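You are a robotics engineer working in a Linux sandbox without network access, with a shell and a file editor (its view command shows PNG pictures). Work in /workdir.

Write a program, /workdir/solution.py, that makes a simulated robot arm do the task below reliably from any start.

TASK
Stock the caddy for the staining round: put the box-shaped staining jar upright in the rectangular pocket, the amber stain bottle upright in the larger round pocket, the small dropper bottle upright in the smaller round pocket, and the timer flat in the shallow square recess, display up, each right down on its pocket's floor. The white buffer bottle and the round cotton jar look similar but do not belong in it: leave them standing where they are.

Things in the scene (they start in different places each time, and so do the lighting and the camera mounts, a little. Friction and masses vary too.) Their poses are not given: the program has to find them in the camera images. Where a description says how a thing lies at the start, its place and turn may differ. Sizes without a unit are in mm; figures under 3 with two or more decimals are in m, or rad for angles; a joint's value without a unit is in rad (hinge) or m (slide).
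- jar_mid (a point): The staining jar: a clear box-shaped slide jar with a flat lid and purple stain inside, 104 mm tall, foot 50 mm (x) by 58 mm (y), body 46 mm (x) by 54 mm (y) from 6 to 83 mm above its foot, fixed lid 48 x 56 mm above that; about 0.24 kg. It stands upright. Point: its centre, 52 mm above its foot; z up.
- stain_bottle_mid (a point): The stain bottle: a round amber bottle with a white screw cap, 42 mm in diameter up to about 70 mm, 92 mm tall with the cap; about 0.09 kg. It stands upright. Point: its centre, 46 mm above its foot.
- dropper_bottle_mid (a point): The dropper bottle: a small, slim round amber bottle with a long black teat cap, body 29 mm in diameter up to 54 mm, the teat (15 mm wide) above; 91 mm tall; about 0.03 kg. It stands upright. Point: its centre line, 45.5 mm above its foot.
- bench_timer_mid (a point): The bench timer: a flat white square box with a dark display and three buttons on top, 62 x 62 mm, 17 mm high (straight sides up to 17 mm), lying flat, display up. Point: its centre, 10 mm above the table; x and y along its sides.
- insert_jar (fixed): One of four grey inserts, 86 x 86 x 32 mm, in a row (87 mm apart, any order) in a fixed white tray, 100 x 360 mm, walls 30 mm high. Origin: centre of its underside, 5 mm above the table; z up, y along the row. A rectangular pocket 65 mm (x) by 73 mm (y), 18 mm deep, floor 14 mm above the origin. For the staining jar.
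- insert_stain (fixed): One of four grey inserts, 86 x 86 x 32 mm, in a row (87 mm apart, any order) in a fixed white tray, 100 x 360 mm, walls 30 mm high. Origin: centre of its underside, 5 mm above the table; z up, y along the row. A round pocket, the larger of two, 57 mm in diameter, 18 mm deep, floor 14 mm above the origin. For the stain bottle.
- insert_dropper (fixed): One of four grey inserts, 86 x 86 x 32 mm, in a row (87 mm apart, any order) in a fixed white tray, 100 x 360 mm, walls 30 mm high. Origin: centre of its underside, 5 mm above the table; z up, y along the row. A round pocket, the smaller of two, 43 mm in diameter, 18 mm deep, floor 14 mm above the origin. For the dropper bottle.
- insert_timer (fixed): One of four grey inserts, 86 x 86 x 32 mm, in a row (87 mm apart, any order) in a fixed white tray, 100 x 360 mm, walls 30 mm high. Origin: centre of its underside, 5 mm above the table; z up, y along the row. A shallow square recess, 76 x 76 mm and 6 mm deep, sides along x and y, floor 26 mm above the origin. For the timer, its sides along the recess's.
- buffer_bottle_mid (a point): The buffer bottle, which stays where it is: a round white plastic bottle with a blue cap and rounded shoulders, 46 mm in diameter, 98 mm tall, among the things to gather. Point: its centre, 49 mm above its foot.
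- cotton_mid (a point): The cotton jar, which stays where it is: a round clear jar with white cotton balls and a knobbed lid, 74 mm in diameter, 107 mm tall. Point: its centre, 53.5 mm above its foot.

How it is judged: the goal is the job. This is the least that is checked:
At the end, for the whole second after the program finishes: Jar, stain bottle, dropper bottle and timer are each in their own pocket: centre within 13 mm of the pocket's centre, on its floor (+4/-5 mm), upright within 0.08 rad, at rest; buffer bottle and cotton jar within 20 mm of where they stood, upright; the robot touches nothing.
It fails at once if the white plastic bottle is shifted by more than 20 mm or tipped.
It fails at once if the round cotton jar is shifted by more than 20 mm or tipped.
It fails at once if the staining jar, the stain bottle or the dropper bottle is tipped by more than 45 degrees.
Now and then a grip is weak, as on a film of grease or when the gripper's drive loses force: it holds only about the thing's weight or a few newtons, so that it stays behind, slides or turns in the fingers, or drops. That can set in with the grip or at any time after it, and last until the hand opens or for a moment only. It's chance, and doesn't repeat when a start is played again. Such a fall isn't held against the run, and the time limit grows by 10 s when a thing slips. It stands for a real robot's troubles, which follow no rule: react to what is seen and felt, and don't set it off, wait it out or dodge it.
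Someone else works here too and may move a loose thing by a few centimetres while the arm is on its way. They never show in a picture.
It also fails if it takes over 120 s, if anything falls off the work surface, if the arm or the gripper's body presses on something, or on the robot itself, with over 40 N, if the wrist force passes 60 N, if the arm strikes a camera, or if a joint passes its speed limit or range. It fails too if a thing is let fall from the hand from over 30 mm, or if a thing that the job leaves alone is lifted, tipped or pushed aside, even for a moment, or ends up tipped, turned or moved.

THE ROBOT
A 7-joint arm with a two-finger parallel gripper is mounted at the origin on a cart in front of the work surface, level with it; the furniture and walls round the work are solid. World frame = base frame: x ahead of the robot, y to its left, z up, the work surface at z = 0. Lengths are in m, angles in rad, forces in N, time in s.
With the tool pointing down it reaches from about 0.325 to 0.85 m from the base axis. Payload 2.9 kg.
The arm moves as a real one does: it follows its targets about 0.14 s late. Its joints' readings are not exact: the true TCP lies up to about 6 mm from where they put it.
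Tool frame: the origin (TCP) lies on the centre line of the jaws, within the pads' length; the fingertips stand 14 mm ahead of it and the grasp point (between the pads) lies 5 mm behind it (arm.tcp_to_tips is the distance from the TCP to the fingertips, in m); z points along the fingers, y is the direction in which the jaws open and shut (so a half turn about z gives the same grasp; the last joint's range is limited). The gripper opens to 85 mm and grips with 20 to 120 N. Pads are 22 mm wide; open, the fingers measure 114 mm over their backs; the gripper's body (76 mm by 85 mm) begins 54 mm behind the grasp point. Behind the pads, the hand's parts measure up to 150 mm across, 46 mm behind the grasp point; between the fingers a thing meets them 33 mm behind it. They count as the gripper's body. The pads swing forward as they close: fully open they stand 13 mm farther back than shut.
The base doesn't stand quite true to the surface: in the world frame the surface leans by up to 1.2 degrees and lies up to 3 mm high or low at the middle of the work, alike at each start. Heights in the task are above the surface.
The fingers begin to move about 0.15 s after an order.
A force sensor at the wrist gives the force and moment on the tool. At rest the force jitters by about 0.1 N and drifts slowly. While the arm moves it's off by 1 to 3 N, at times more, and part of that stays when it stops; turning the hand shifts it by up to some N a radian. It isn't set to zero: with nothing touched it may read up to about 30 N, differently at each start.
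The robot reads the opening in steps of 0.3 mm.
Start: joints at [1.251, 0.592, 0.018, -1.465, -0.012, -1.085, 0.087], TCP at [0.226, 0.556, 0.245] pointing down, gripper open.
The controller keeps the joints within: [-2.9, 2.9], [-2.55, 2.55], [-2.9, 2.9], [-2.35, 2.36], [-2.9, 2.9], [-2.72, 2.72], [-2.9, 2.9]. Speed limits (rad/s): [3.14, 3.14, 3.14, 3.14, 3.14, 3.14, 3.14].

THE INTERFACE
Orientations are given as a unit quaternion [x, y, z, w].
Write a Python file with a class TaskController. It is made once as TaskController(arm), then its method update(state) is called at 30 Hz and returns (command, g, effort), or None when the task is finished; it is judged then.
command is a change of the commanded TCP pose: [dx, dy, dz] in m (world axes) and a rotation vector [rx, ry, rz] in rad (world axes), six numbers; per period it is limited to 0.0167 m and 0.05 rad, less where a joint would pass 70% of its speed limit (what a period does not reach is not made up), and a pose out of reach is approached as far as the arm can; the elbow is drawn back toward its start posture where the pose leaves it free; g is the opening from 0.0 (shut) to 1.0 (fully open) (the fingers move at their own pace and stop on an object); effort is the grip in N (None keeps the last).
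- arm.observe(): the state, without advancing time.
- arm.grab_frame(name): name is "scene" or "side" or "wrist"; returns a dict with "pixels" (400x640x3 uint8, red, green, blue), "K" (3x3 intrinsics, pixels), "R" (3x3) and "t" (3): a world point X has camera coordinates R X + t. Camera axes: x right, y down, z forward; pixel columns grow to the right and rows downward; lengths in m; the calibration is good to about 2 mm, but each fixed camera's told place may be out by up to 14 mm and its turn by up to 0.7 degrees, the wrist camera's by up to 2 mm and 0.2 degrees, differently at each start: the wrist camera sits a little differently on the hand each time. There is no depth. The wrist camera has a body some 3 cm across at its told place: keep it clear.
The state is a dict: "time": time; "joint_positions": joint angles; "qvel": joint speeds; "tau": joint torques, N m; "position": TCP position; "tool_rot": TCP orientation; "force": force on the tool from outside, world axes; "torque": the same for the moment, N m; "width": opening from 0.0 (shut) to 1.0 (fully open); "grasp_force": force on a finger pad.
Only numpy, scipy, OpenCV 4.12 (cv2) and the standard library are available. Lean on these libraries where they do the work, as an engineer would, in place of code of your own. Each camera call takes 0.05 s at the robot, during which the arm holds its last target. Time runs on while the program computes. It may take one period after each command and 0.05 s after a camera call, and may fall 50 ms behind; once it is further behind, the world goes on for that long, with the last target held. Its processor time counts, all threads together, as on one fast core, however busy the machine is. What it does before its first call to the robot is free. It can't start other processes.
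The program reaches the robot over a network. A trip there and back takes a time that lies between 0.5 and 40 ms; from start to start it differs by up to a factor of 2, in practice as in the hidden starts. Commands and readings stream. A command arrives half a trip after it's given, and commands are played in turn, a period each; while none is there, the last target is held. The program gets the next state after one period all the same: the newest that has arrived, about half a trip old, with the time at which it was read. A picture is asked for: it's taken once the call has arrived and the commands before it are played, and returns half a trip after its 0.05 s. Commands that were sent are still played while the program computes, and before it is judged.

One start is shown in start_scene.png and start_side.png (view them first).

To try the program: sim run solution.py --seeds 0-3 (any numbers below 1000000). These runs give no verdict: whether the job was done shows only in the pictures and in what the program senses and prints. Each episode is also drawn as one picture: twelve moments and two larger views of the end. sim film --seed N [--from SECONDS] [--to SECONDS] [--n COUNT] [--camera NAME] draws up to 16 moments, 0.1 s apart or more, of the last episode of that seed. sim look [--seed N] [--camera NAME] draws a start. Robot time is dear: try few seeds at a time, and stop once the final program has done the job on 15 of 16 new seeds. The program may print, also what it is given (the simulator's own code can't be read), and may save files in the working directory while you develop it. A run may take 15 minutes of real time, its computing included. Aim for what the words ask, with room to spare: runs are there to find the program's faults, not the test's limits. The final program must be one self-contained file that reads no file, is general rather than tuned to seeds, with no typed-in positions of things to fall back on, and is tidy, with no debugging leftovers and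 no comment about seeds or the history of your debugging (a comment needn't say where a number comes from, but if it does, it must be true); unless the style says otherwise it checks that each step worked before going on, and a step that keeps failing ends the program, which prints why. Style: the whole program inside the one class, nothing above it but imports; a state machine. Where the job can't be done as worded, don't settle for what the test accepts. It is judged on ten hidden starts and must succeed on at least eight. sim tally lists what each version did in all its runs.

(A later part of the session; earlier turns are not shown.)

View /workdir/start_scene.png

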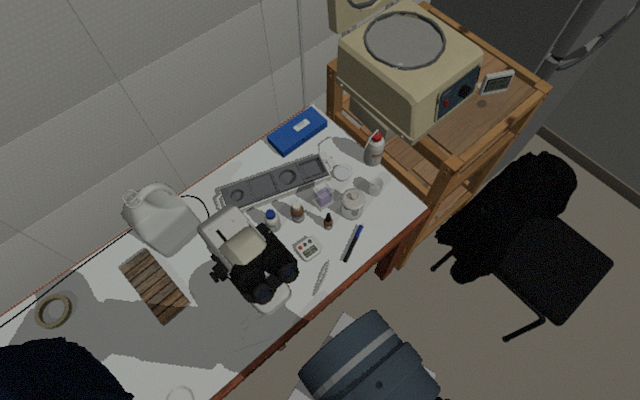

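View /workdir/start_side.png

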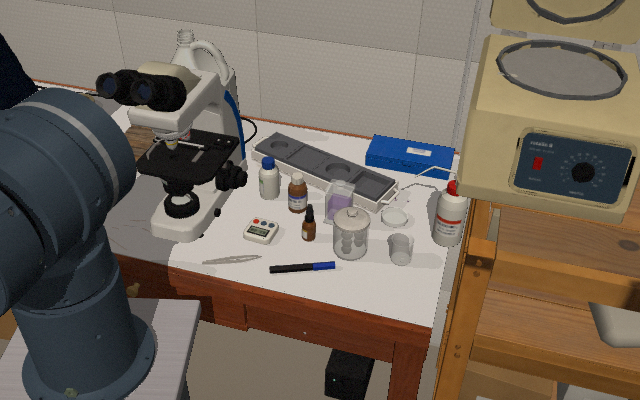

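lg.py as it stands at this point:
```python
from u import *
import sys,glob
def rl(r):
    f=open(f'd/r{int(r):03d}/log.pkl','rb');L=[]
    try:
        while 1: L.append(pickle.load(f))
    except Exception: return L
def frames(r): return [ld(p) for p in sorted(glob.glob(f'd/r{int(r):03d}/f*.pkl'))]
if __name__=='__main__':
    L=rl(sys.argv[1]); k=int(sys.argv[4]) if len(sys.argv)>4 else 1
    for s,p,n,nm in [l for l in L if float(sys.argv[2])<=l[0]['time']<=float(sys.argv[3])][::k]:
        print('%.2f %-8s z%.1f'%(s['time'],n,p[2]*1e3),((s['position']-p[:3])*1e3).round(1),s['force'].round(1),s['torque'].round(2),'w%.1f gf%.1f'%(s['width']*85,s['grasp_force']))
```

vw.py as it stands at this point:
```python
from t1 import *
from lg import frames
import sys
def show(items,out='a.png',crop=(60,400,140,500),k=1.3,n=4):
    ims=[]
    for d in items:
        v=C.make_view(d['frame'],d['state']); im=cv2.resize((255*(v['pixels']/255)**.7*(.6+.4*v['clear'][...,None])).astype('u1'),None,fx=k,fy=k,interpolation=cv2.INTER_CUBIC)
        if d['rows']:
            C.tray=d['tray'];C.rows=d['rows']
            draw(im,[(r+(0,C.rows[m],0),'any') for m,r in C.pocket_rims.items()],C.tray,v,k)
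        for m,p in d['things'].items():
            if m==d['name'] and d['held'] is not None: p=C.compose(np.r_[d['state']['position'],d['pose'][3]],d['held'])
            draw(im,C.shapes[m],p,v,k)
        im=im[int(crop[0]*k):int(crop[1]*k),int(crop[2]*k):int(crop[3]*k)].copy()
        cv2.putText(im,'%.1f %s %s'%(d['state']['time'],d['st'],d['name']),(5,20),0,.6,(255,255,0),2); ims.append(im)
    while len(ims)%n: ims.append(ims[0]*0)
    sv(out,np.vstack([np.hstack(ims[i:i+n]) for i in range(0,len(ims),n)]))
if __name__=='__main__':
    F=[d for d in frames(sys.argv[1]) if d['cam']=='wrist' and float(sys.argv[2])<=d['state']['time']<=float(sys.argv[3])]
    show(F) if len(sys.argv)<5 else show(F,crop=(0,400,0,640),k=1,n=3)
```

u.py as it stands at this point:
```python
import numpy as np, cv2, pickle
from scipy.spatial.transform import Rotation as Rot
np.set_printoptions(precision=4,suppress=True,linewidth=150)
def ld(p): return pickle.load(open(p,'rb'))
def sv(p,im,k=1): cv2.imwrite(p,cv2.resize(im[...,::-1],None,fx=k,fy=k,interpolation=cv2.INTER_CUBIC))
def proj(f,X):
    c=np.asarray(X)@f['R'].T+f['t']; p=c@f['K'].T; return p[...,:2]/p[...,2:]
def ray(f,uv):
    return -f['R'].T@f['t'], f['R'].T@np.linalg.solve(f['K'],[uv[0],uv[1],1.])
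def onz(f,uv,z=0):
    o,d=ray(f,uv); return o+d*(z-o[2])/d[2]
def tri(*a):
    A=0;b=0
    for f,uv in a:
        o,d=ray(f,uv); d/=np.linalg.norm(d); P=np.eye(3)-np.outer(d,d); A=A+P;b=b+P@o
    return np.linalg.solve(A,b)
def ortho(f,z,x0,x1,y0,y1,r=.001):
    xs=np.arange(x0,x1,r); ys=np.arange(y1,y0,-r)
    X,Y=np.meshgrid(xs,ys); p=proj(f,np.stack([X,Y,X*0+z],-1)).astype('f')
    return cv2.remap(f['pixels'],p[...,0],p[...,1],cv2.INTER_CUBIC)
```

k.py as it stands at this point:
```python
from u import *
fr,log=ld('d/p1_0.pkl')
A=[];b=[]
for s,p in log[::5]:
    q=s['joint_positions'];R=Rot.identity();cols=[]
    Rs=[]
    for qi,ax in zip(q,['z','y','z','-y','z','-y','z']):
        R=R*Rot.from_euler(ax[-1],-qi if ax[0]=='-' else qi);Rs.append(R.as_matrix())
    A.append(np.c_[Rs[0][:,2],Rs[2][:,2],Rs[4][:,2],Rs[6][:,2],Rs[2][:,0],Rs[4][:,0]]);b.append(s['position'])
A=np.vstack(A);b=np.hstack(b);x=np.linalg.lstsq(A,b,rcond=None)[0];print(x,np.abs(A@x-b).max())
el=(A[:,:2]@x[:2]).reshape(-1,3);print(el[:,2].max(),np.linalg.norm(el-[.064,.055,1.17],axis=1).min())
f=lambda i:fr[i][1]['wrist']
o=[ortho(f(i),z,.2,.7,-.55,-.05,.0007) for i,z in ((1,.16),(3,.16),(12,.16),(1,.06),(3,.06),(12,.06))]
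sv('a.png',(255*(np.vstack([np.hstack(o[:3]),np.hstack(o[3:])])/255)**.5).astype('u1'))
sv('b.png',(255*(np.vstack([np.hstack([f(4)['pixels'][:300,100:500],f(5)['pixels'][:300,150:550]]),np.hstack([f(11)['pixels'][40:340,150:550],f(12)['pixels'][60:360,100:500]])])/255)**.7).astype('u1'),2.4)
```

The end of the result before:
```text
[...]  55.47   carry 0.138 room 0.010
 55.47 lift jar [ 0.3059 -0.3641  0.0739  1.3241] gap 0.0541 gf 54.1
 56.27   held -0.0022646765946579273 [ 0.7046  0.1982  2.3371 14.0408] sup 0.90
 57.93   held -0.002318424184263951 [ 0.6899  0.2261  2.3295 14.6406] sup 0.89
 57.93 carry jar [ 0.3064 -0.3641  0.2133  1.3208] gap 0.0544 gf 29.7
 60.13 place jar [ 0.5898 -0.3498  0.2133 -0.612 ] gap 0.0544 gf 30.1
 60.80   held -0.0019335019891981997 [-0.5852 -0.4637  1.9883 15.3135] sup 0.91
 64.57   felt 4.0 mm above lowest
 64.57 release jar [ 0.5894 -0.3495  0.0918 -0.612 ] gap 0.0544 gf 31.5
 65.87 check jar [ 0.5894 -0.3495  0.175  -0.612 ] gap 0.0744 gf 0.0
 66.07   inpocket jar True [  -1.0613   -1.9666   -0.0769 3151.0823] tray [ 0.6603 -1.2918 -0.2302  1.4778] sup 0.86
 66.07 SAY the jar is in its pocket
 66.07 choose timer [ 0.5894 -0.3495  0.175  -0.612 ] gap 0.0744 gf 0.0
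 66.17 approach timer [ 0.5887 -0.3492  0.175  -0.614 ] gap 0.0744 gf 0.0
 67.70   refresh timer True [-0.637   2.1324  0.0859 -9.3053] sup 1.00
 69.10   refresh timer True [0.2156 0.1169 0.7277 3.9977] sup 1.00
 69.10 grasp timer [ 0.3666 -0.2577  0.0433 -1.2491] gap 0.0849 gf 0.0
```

```bash
cd /workdir; python3 lg.py 2 69.1 71 2; echo; python3 lg.py 2 31.3 35.3 4; echo;  python3 lg.py 2 56.3 58 3; python3 vw.py 1 7 13 x; cp a.png b.png; python3 vw.py 2 30 71; sim film --seed 0 --from 69 --to 70.4 --n 4 --camera side;  sim film --seed 0 --from 68 --to 70.4 --n 4 --camera scene
```

View /workdir/pics/film_9_0.png

View /workdir/a.png

View /workdir/b.png

```text
69.10 grasp    z43.3 [-0.2  0.2  0.8] [ 3.2  2.2 -7.5] [ 0.05 -0.02  0.01] w84.9 gf0.0
69.23 grasp    z43.3 [-0.4  0.3  0.5] [ 3.1  2.  -7.9] [ 0.06 -0.01  0.02] w84.9 gf0.0
69.30 grasp    z43.3 [-0.4  0.3  0.5] [ 3.3  2.1 -8. ] [ 0.06 -0.02  0.02] w84.9 gf0.0
69.37 grasp    z43.3 [-0.5  0.4  0.4] [ 3.   2.2 -8. ] [ 0.06 -0.01  0.01] w84.9 gf0.0
69.43 grasp    z42.3 [-0.5  0.6  1.3] [ 3.4  2.3 -7.9] [ 0.05 -0.02  0.02] w84.9 gf0.0
69.50 grasp    z40.0 [-0.4  0.8  3.5] [ 3.3  2.3 -8. ] [ 0.06 -0.01  0.02] w84.9 gf0.0
69.57 grasp    z36.3 [-0.1  0.8  7. ] [ 2.8  2.2 -7.9] [ 0.06 -0.    0.01] w84.9 gf0.0
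69.63 grasp    z31.7 [ 0.7  0.3 11.3] [ 3.3  1.8 -7.2] [ 0.06 -0.01  0.02] w84.9 gf0.0
69.70 grasp    z27.0 [ 1.2 -0.  13.6] [ 3.7  2.1 -6.7] [ 0.05 -0.02  0.02] w84.9 gf0.0
69.77 grasp    z22.3 [ 0.9 -0.  14.1] [ 3.6  2.4 -7. ] [ 0.06 -0.01  0.02] w84.9 gf0.0
69.83 grasp    z18.6 [ 0.3  0.1 12.6] [ 3.1  1.6 -7.9] [ 0.06 -0.02  0.02] w84.9 gf0.0
69.90 grasp    z16.1 [-0.4  0.3  9.7] [ 4.3  2.5 -6.8] [ 0.05 -0.02  0.02] w84.9 gf0.0
69.97 grasp    z15.0 [-1.   0.3  6. ] [ 4.   2.6 -7.7] [ 0.06 -0.01  0.02] w84.9 gf0.0
70.03 grasp    z15.0 [ 0.4 -1.   3.4] [ 5.3  1.4 -8.2] [-0.05 -0.13  0.02] w84.9 gf0.0
70.10 grasp    z15.0 [ 1.5 -2.   2.4] [ 3.8  1.9 -8.2] [ 0.04 -0.03  0.02] w84.9 gf0.0
70.17 grasp    z15.0 [ 1.9 -2.4  2. ] [ 3.5  2.4 -7.7] [ 0.06 -0.02  0.02] w84.9 gf0.0
70.23 grasp    z15.0 [ 2.  -2.5  1.9] [ 3.3  1.9 -7.7] [ 0.07 -0.01  0.02] w84.9 gf0.0
70.30 grasp    z15.0 [ 2.1 -2.4  1.9] [ 3.2  2.  -7.8] [ 0.06 -0.01  0.02] w84.9 gf0.0
70.37 grasp    z15.0 [ 2.  -2.3  1.8] [ 3.1  2.1 -7.8] [ 0.07 -0.02  0.02] w84.9 gf0.0

31.32 grasp    z71.0 [ 0.7 -0.3 13.5] [ 3.8  4.3 -7.6] [ 0.07 -0.13 -0.05] w59.1 gf0.0
31.46 grasp    z61.6 [ 0.8 -0.4 13.8] [ 3.1  4.9 -7.1] [ 0.07 -0.12 -0.04] w59.1 gf0.0
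31.59 grasp    z54.2 [ 0.7 -0.3 12.1] [ 3.4  4.4 -7.7] [ 0.06 -0.13 -0.04] w59.1 gf0.0
31.73 grasp    z52.0 [ 0.4 -0.1  5.6] [ 3.2  5.  -7.8] [ 0.07 -0.12 -0.04] w59.1 gf0.0
31.86 grasp    z52.0 [0.2 0.2 1.2] [ 3.6  4.9 -8. ] [ 0.07 -0.13 -0.04] w59.1 gf0.0
31.99 grasp    z52.0 [-0.1 -0.6  1.5] [ 3.7  4.1 -7.7] [ 0.03 -0.12 -0.04] w59.1 gf0.0
32.12 grasp    z52.0 [0.2 0.  1.4] [ 3.8  4.8 -7.6] [ 0.07 -0.13 -0.04] w59.1 gf0.0
32.26 grasp    z52.0 [0.1 0.1 1.4] [ 3.8  4.6 -7.8] [ 0.06 -0.12 -0.05] w59.1 gf0.0
32.39 grasp    z52.0 [-0.   0.1  1.5] [ 3.7  4.7 -7.7] [ 0.07 -0.13 -0.04] w59.1 gf0.0
32.52 grasp    z52.0 [-0.1  0.2  1.5] [ 3.8  4.7 -7.8] [ 0.07 -0.13 -0.04] w59.1 gf0.0
32.66 grasp    z52.0 [-0.2  0.2  1.6] [ 3.9  4.5 -7.9] [ 0.06 -0.13 -0.04] w59.1 gf0.0
32.79 grasp    z52.0 [-0.3  0.3  1.6] [ 3.6  4.4 -7.6] [ 0.06 -0.13 -0.04] w59.1 gf0.0
32.92 grasp    z52.0 [-0.7  0.5  1. ] [ 3.6  4.4 -7.7] [ 0.07 -0.12 -0.04] w59.1 gf0.0
33.06 grasp    z52.0 [-1.   0.7  0.5] [ 3.6  4.6 -7.7] [ 0.06 -0.13 -0.04] w59.1 gf0.0
33.19 grasp    z52.0 [-0.1  0.   0.7] [ 4.5  4.6 -7.4] [ 0.06 -0.15 -0.04] w59.1 gf0.0
33.33 grasp    z52.0 [ 1.4 -0.9  0.8] [ 4.1  4.5 -7.8] [ 0.07 -0.14 -0.04] w59.1 gf0.0
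33.46 grasp    z52.0 [ 1.6 -1.1  0.6] [ 3.8  4.8 -7.8] [ 0.07 -0.12 -0.04] w59.1 gf0.0
33.59 grasp    z52.0 [ 1.8 -1.2  0.7] [ 3.9  4.7 -7.6] [ 0.07 -0.12 -0.04] w59.1 gf0.0
33.73 grasp    z52.0 [ 1.9 -1.3  0.8] [ 3.7  4.7 -7.6] [ 0.07 -0.13 -0.04] w59.1 gf0.0
33.86 grasp    z52.0 [ 2.  -1.4  0.9] [ 3.8  4.5 -7.8] [ 0.06 -0.12 -0.04] w59.1 gf0.0
33.99 grasp    z52.0 [ 2.1 -1.4  1. ] [ 3.9  4.4 -7.8] [ 0.07 -0.13 -0.04] w59.1 gf0.0
34.12 grasp    z52.0 [ 2.2 -1.5  1.1] [ 3.8  4.5 -7.8] [ 0.07 -0.12 -0.04] w59.1 gf0.0
34.26 grasp    z52.0 [ 2.2 -1.5  1.2] [ 3.6  4.5 -7.7] [ 0.06 -0.12 -0.04] w59.1 gf0.0
34.39 grasp    z52.0 [ 2.  -1.4  0.6] [ 3.4  4.3 -7.9] [ 0.06 -0.13 -0.04] w59.1 gf0.0
34.52 grasp    z52.0 [ 1.8 -1.2  0.2] [ 3.8  4.6 -7.6] [ 0.07 -0.13 -0.04] w59.1 gf0.0
34.66 grasp    z52.0 [ 0.8 -0.5  0.3] [ 3.5  4.7 -7.6] [ 0.07 -0.11 -0.04] w59.1 gf0.0
34.79 grasp    z52.0 [ 0.8 -0.5  0.3] [ 3.8  4.8 -7.7] [ 0.06 -0.13 -0.04] w59.1 gf0.0
34.92 grasp    z52.0 [ 0.7 -0.5  0.4] [ 4.   4.6 -7.8] [ 0.06 -0.13 -0.04] w50.8 gf0.0
35.06 grasp    z52.0 [ 0.7 -0.4  0.4] [ 3.3  5.1 -7.6] [ 0.15 -0.08 -0.04] w30.8 gf0.1
35.19 grasp    z52.0 [ 0.4 -0.3  0.6] [ 4.6  4.8 -3. ] [ 0.1  -0.29 -0.04] w25.3 gf30.0

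56.37 lift     z89.6 [-0.3  0.3 -0.6] [ 2.6  5.1 -9.9] [ 0.14 -0.12 -0.05] w54.4 gf29.7
56.47 lift     z94.0 [-0.3  0.2 -4.7] [ 2.5  4.9 -9.8] [ 0.11 -0.16 -0.05] w54.4 gf29.7
56.57 lift     z101.6 [ -1.    0.9 -11.6] [  3.    5.1 -10.5] [ 0.13 -0.14 -0.05] w54.4 gf29.7
56.67 lift     z112.6 [ -1.3   1.1 -17.7] [  3.1   5.7 -10.7] [ 0.12 -0.14 -0.05] w54.4 gf29.7
56.77 lift     z124.6 [ -1.1   0.8 -20.8] [ 3.2  4.3 -9.5] [ 0.12 -0.14 -0.06] w54.4 gf29.7
56.87 lift     z136.6 [ -0.5   0.5 -20.8] [  2.7   5.7 -10.3] [ 0.12 -0.14 -0.06] w54.4 gf29.7
56.97 lift     z148.6 [  0.1   0.4 -20.1] [ 1.9  6.1 -9.8] [ 0.12 -0.14 -0.05] w54.4 gf29.7
57.07 lift     z160.6 [  0.3   0.8 -20.1] [ 2.1  6.1 -9.7] [ 0.12 -0.14 -0.05] w54.4 gf29.7
57.17 lift     z172.6 [  0.4   1.3 -20.6] [  2.2   5.8 -10.5] [ 0.12 -0.13 -0.05] w54.4 gf29.7
57.27 lift     z184.6 [  0.    1.1 -20.9] [  2.7   4.2 -10. ] [ 0.12 -0.13 -0.05] w54.4 gf29.7
57.37 lift     z196.3 [ -0.2   0.8 -20.6] [  2.    3.9 -10.9] [ 0.13 -0.14 -0.06] w54.4 gf29.7
57.47 lift     z205.2 [ -0.3   0.7 -17.6] [ 3.1  5.  -9.8] [ 0.13 -0.14 -0.05] w54.4 gf29.7
57.57 lift     z210.8 [ -0.2   0.3 -11.9] [ 2.9  4.5 -8.4] [ 0.12 -0.14 -0.05] w54.4 gf29.7
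57.67 lift     z213.2 [-0.1  0.1 -5.9] [ 1.3  5.  -9.8] [ 0.12 -0.13 -0.06] w54.4 gf29.7
57.77 lift     z213.3 [-0.1  0.2 -1.2] [ 2.4  5.2 -9.4] [ 0.13 -0.14 -0.06] w54.4 gf29.7
57.87 lift     z213.3 [-0.3  0.3  0.2] [  2.5   5.1 -10. ] [ 0.12 -0.14 -0.06] w54.4 gf29.7
picture: /workdir/pics/part_1_0.png
picture: /workdir/pics/part_2_0.png
```

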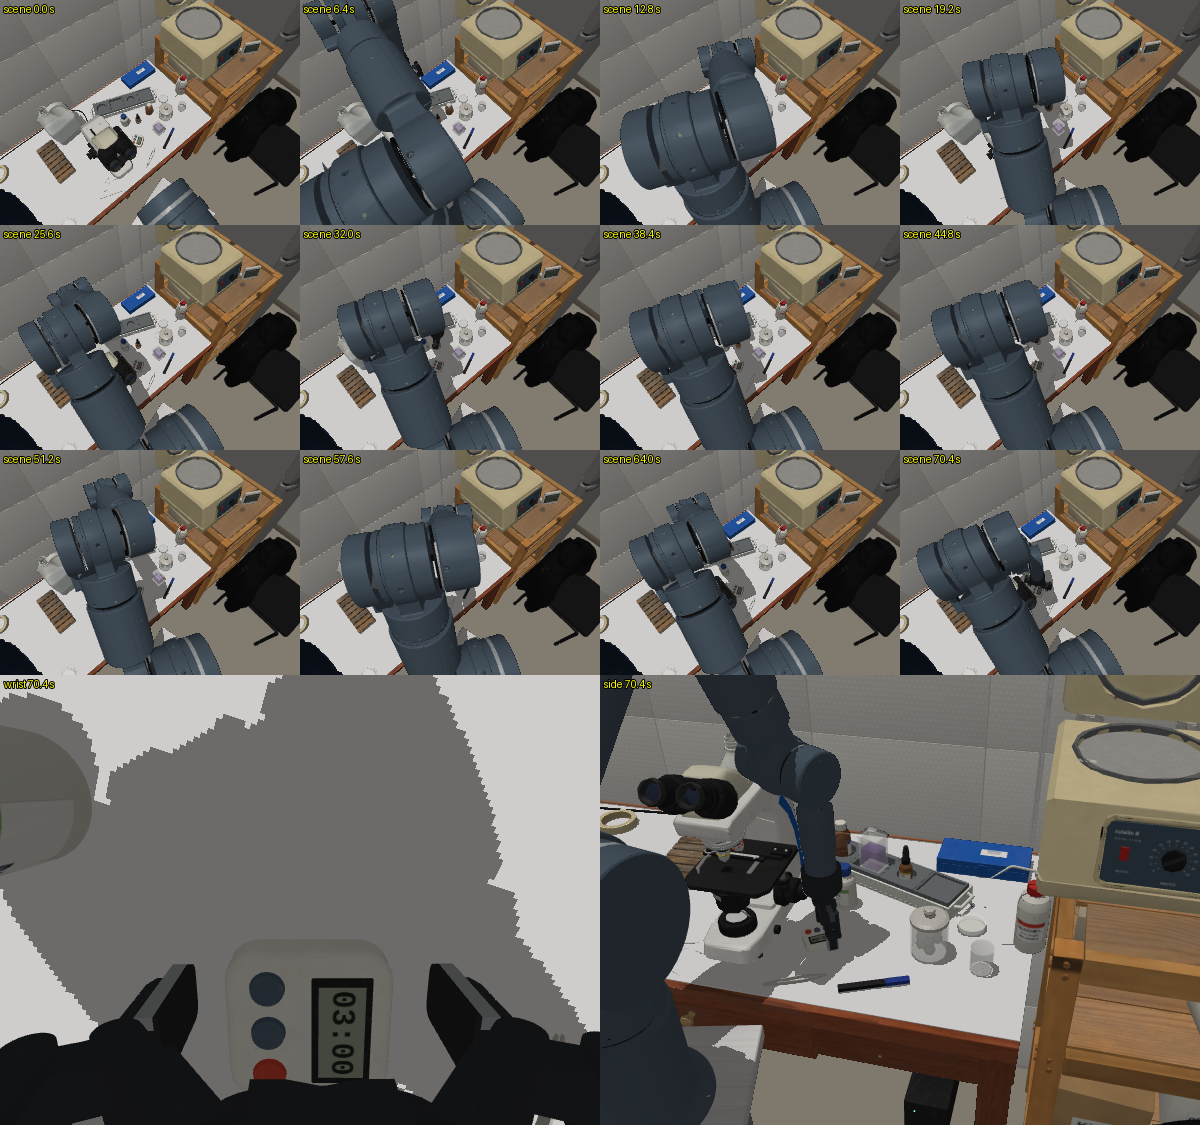

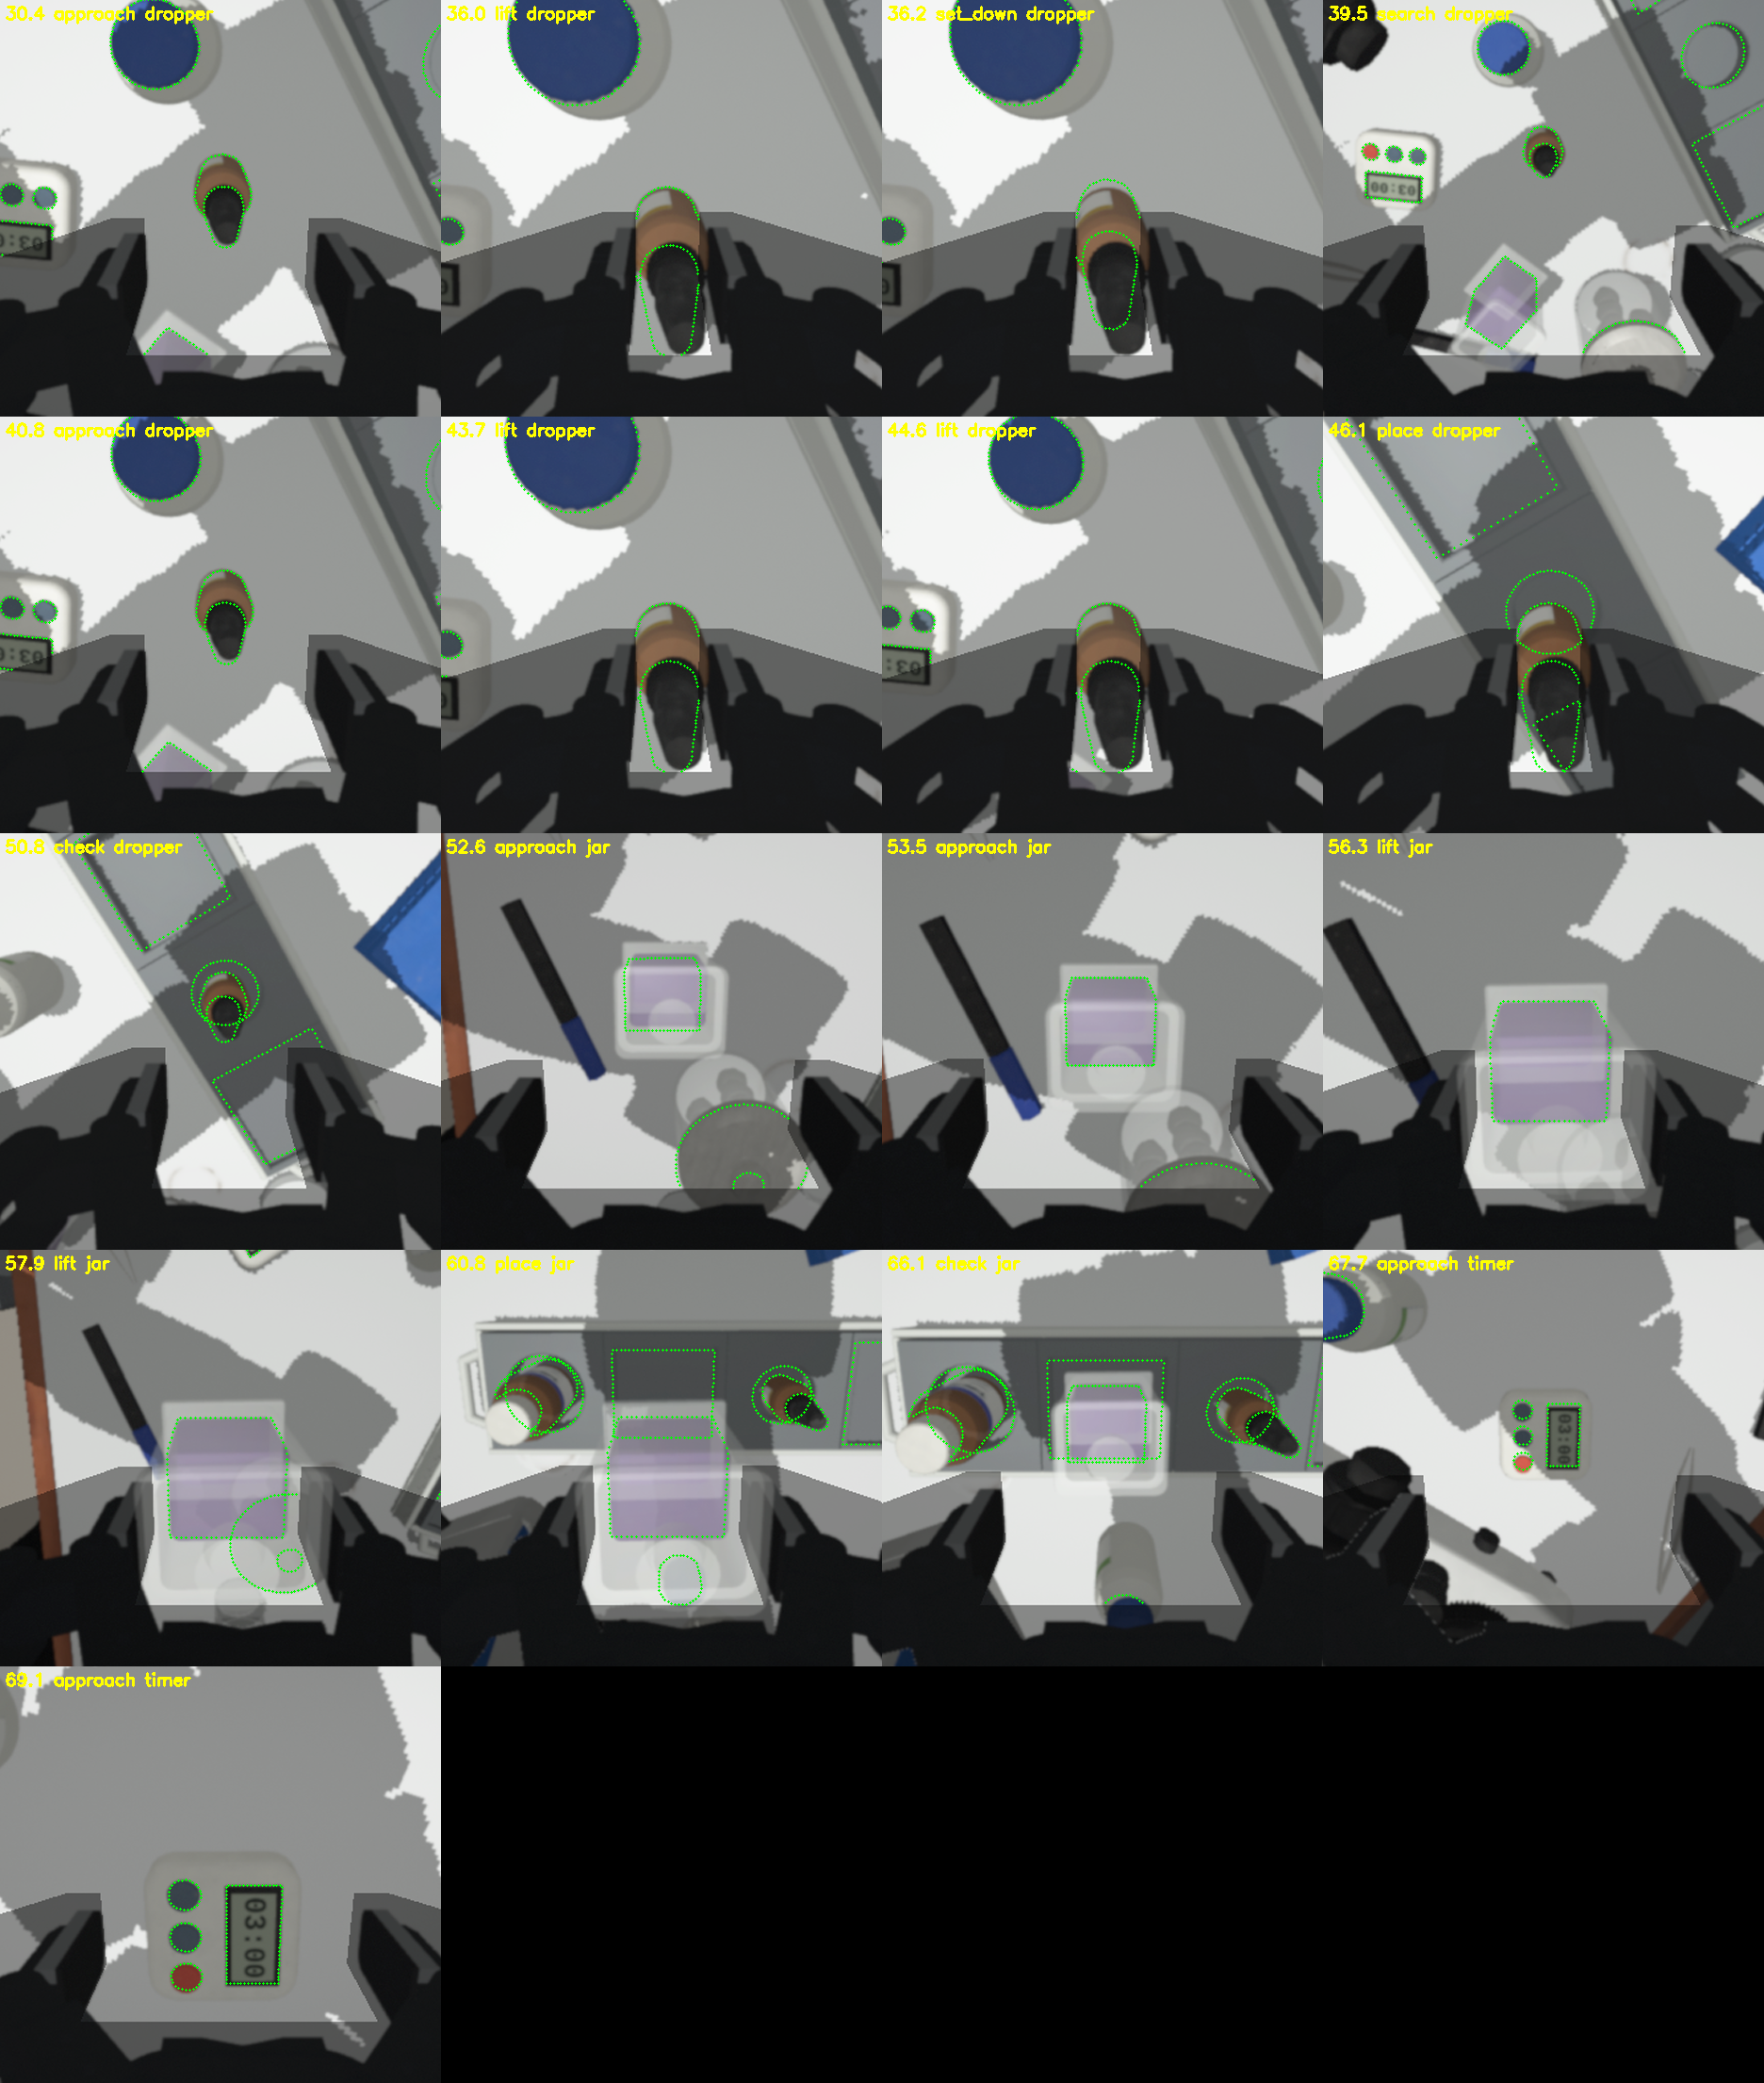

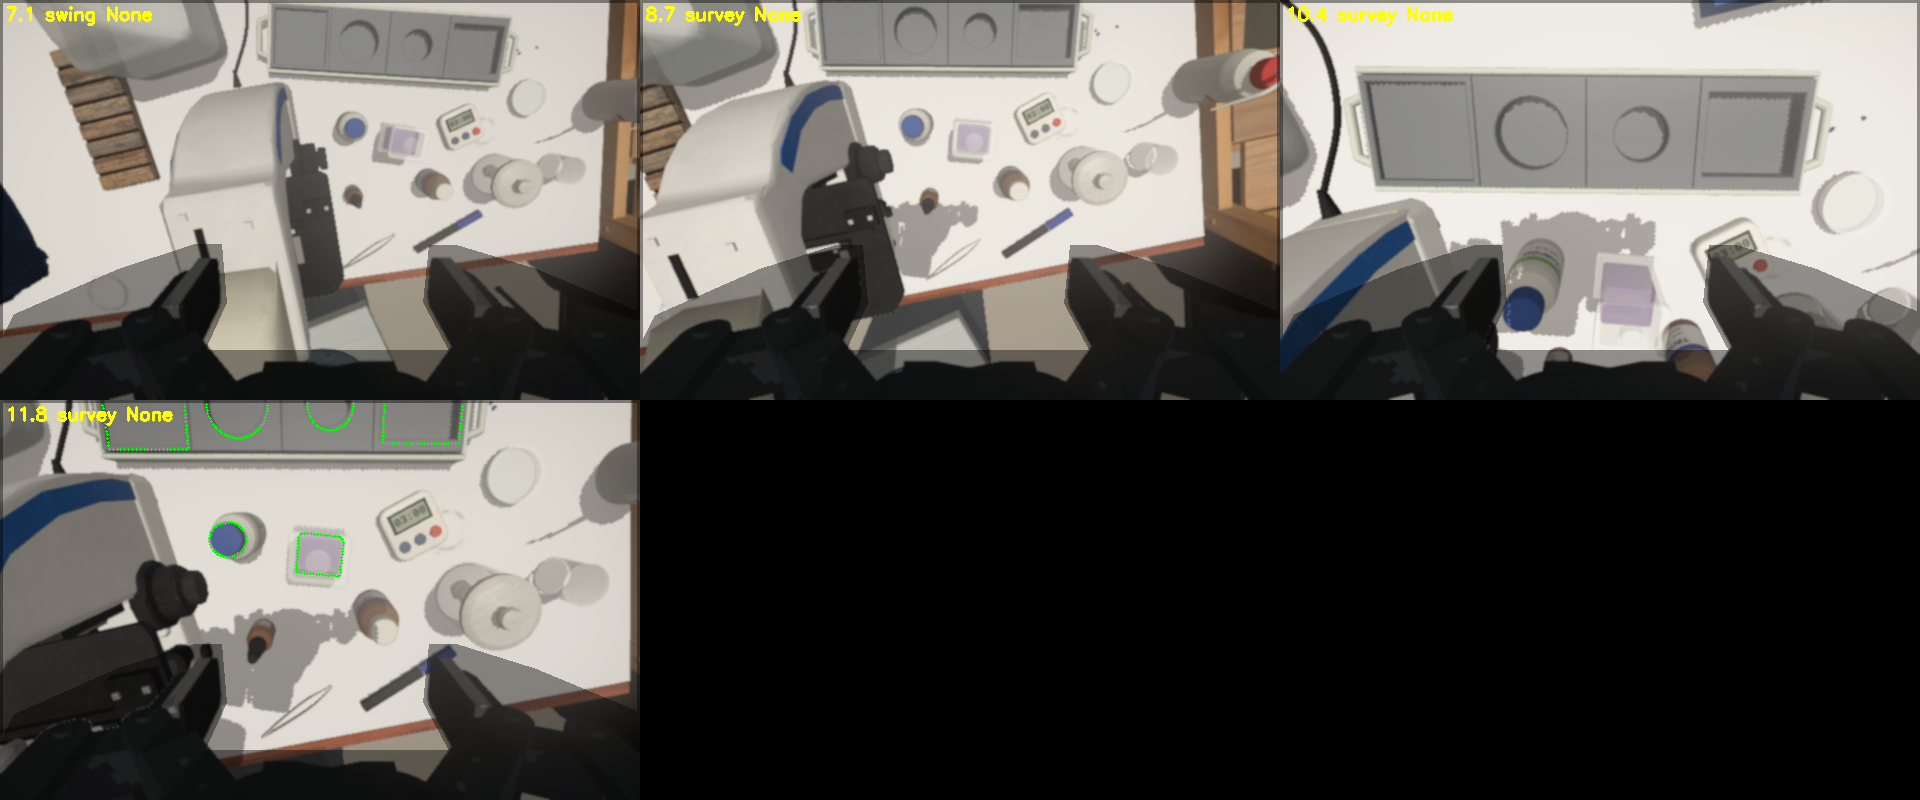

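```bash
cd /workdir; cat > k.py <<'E'
from u import *
from lg import rl
S=[l[0] for l in rl(2)[::7]]+[l[0] for l in ld('d/p1_0.pkl')[1][::7]]
def frames(q):
    R=Rot.identity();Rs=[]
    for qi,ax in zip(q*[1,1,1,-1,1,-1,1],'zyzyzyz'):
        R=R*Rot.from_euler(ax,qi);Rs.append(R.as_matrix())
    return Rs
def basis(q):
    Rs=frames(q); return np.c_[Rs[0][:,2],Rs[0][:,1],Rs[2][:,2],Rs[2][:,1],Rs[4][:,2],Rs[4][:,1],Rs[6][:,2]]
A=np.vstack([basis(s['joint_positions']) for s in S]);b=np.hstack([s['position'] for s in S])
x=np.linalg.lstsq(A,b,rcond=None)[0]
def chain(q): return np.cumsum(basis(q)*x,1).T
if __name__=='__main__':
    print(x,np.abs(A@x-b).max())
    s=rl(2)[-1][0];print(s['joint_positions']);print(chain(s['joint_positions']))
    fr=ld('d/p1_0.pkl')[0];ims=[]
    for i,n in [(3,'scene'),(7,'scene'),(10,'scene'),(10,'side'),(11,'side'),(11,'scene')]:
        s,f=fr[i];f=f[n];im=(255*(f['pixels']/255)**.6).astype('u1')
        cv2.polylines(im,[proj(f,chain(s['joint_positions'])).astype('i')],False,(255,255,0));ims.append(im)
    sv('a.png',np.vstack([np.hstack(ims[:3]),np.hstack(ims[3:])]))
E
python3 k.py
```

View /workdir/a.png

View /workdir/pics/part_1_0.png

```text
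[ 0.3713  0.1266  0.4755 -0.0993  0.3736 -0.074   0.3451] 1.0158540675320182e-14
[-0.4338  0.7997 -0.1105 -1.984   0.2268 -0.3632  0.5237]
[[ 0.     -0.      0.3713]
 [ 0.0532  0.1149  0.3713]
 [ 0.3626 -0.0285  0.7026]
 [ 0.3142 -0.1148  0.7105]
 [ 0.4158 -0.2035  0.362 ]
 [ 0.3668 -0.259   0.3619]
 [ 0.3688 -0.2598  0.0168]]
```

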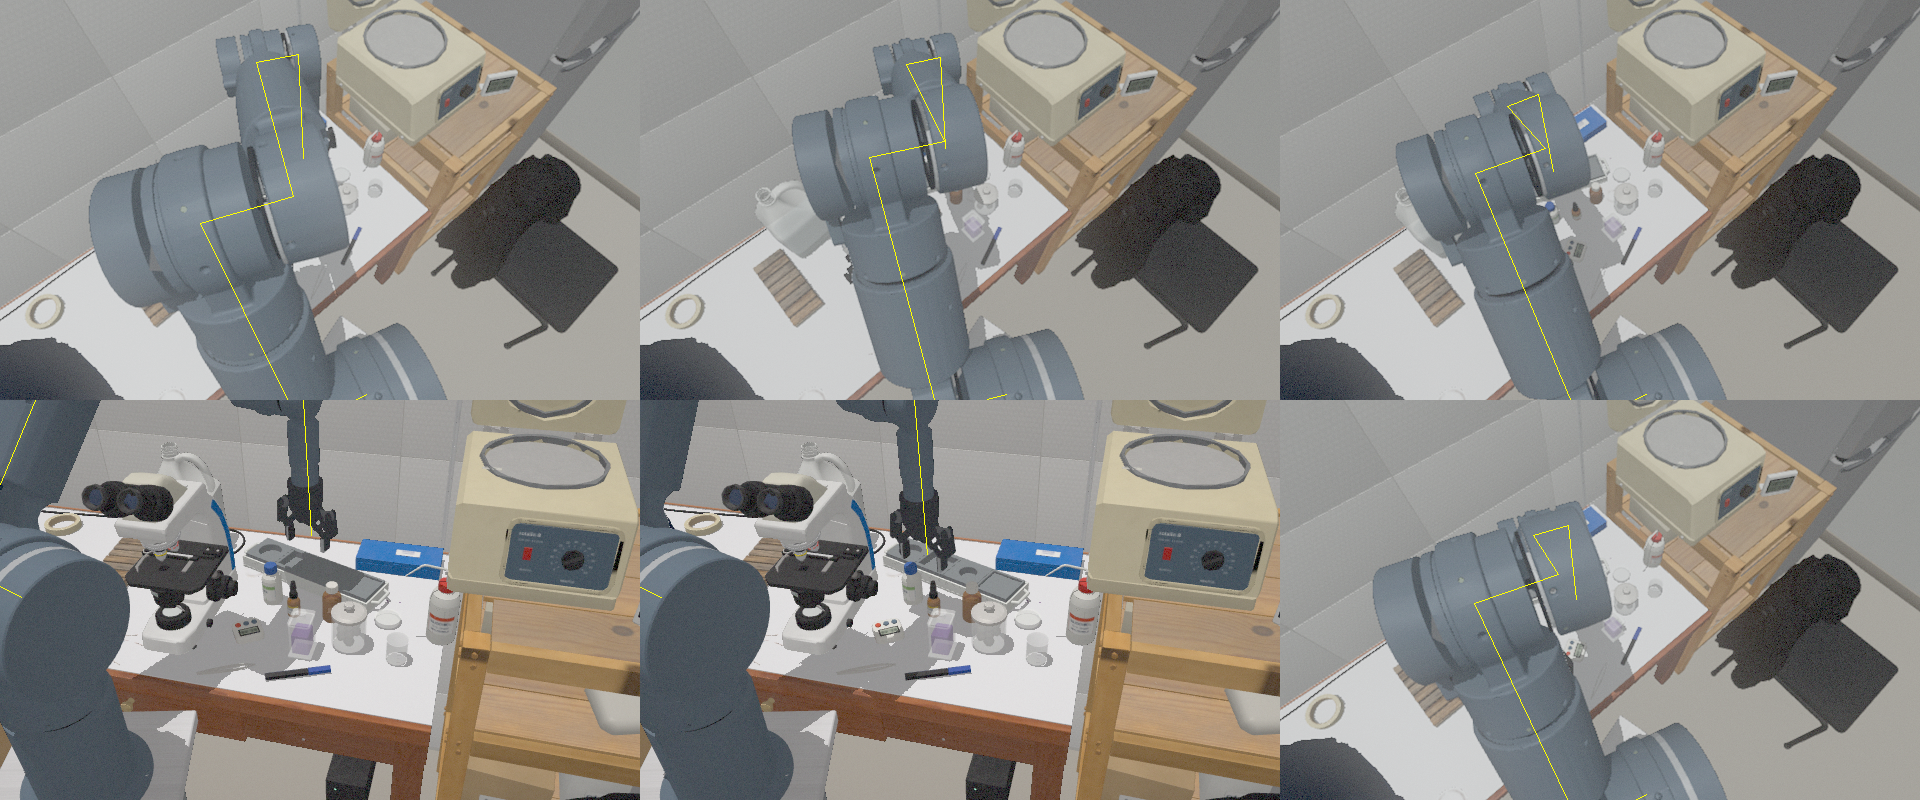

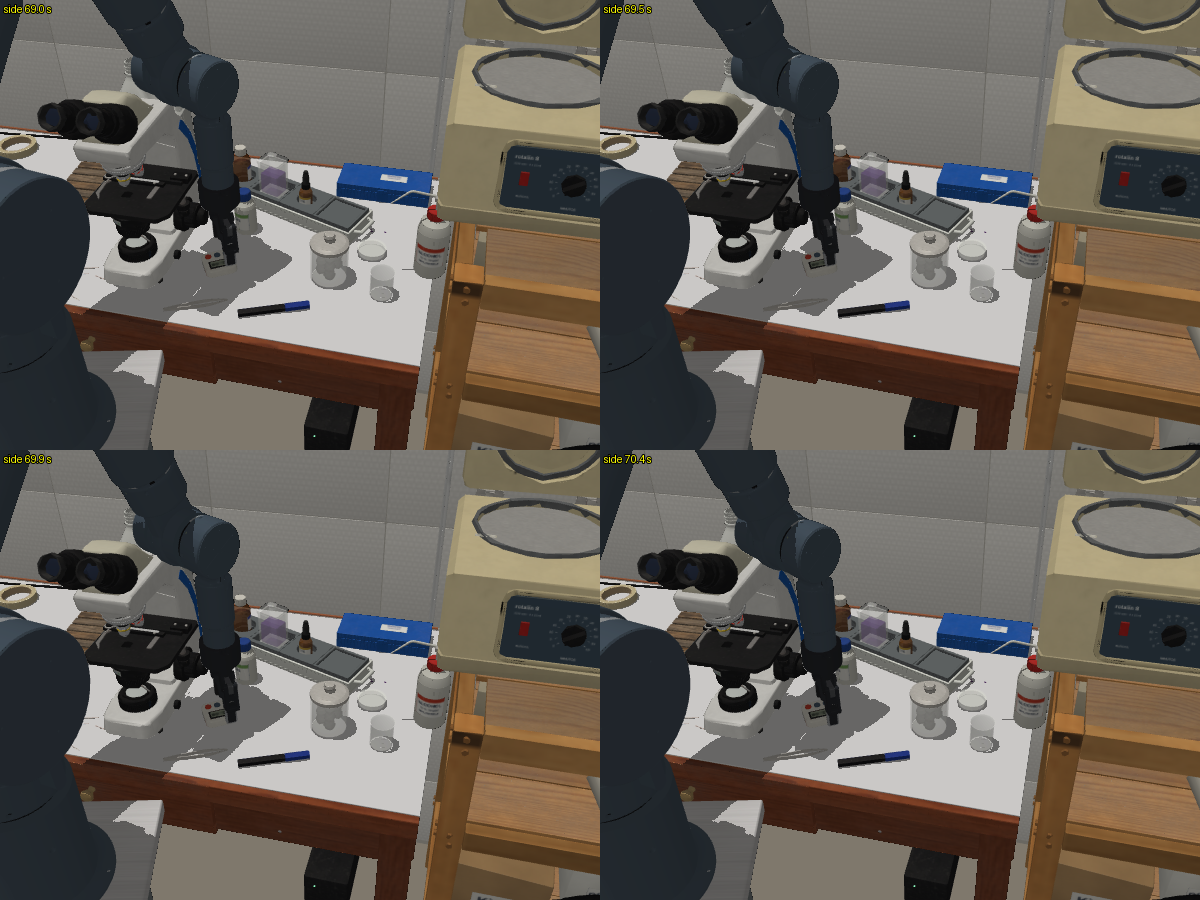

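```bash
cd /workdir; python3 -c "
from u import *
fr=ld('d/p1_0.pkl')[0]; g=ld('d/p2_0.pkl')[0]
def crop(f,r0,r1,c0,c1): 
    im=sv; a=cv2.resize((255*(f['pixels'][r0:r1,c0:c1]/255)**.7).astype('u1'),None,fx=2.5,fy=2.5,interpolation=cv2.INTER_CUBIC); return a
sv('a.png',np.vstack([np.hstack([crop(fr[1][1]['wrist'],0,400,100,400),crop(fr[2][1]['wrist'],0,400,0,300)]),np.hstack([crop(g[1][1]['wrist'],0,400,100,400),crop(g[2][1]['wrist'],0,400,0,300)])]))
"
```

View /workdir/a.png

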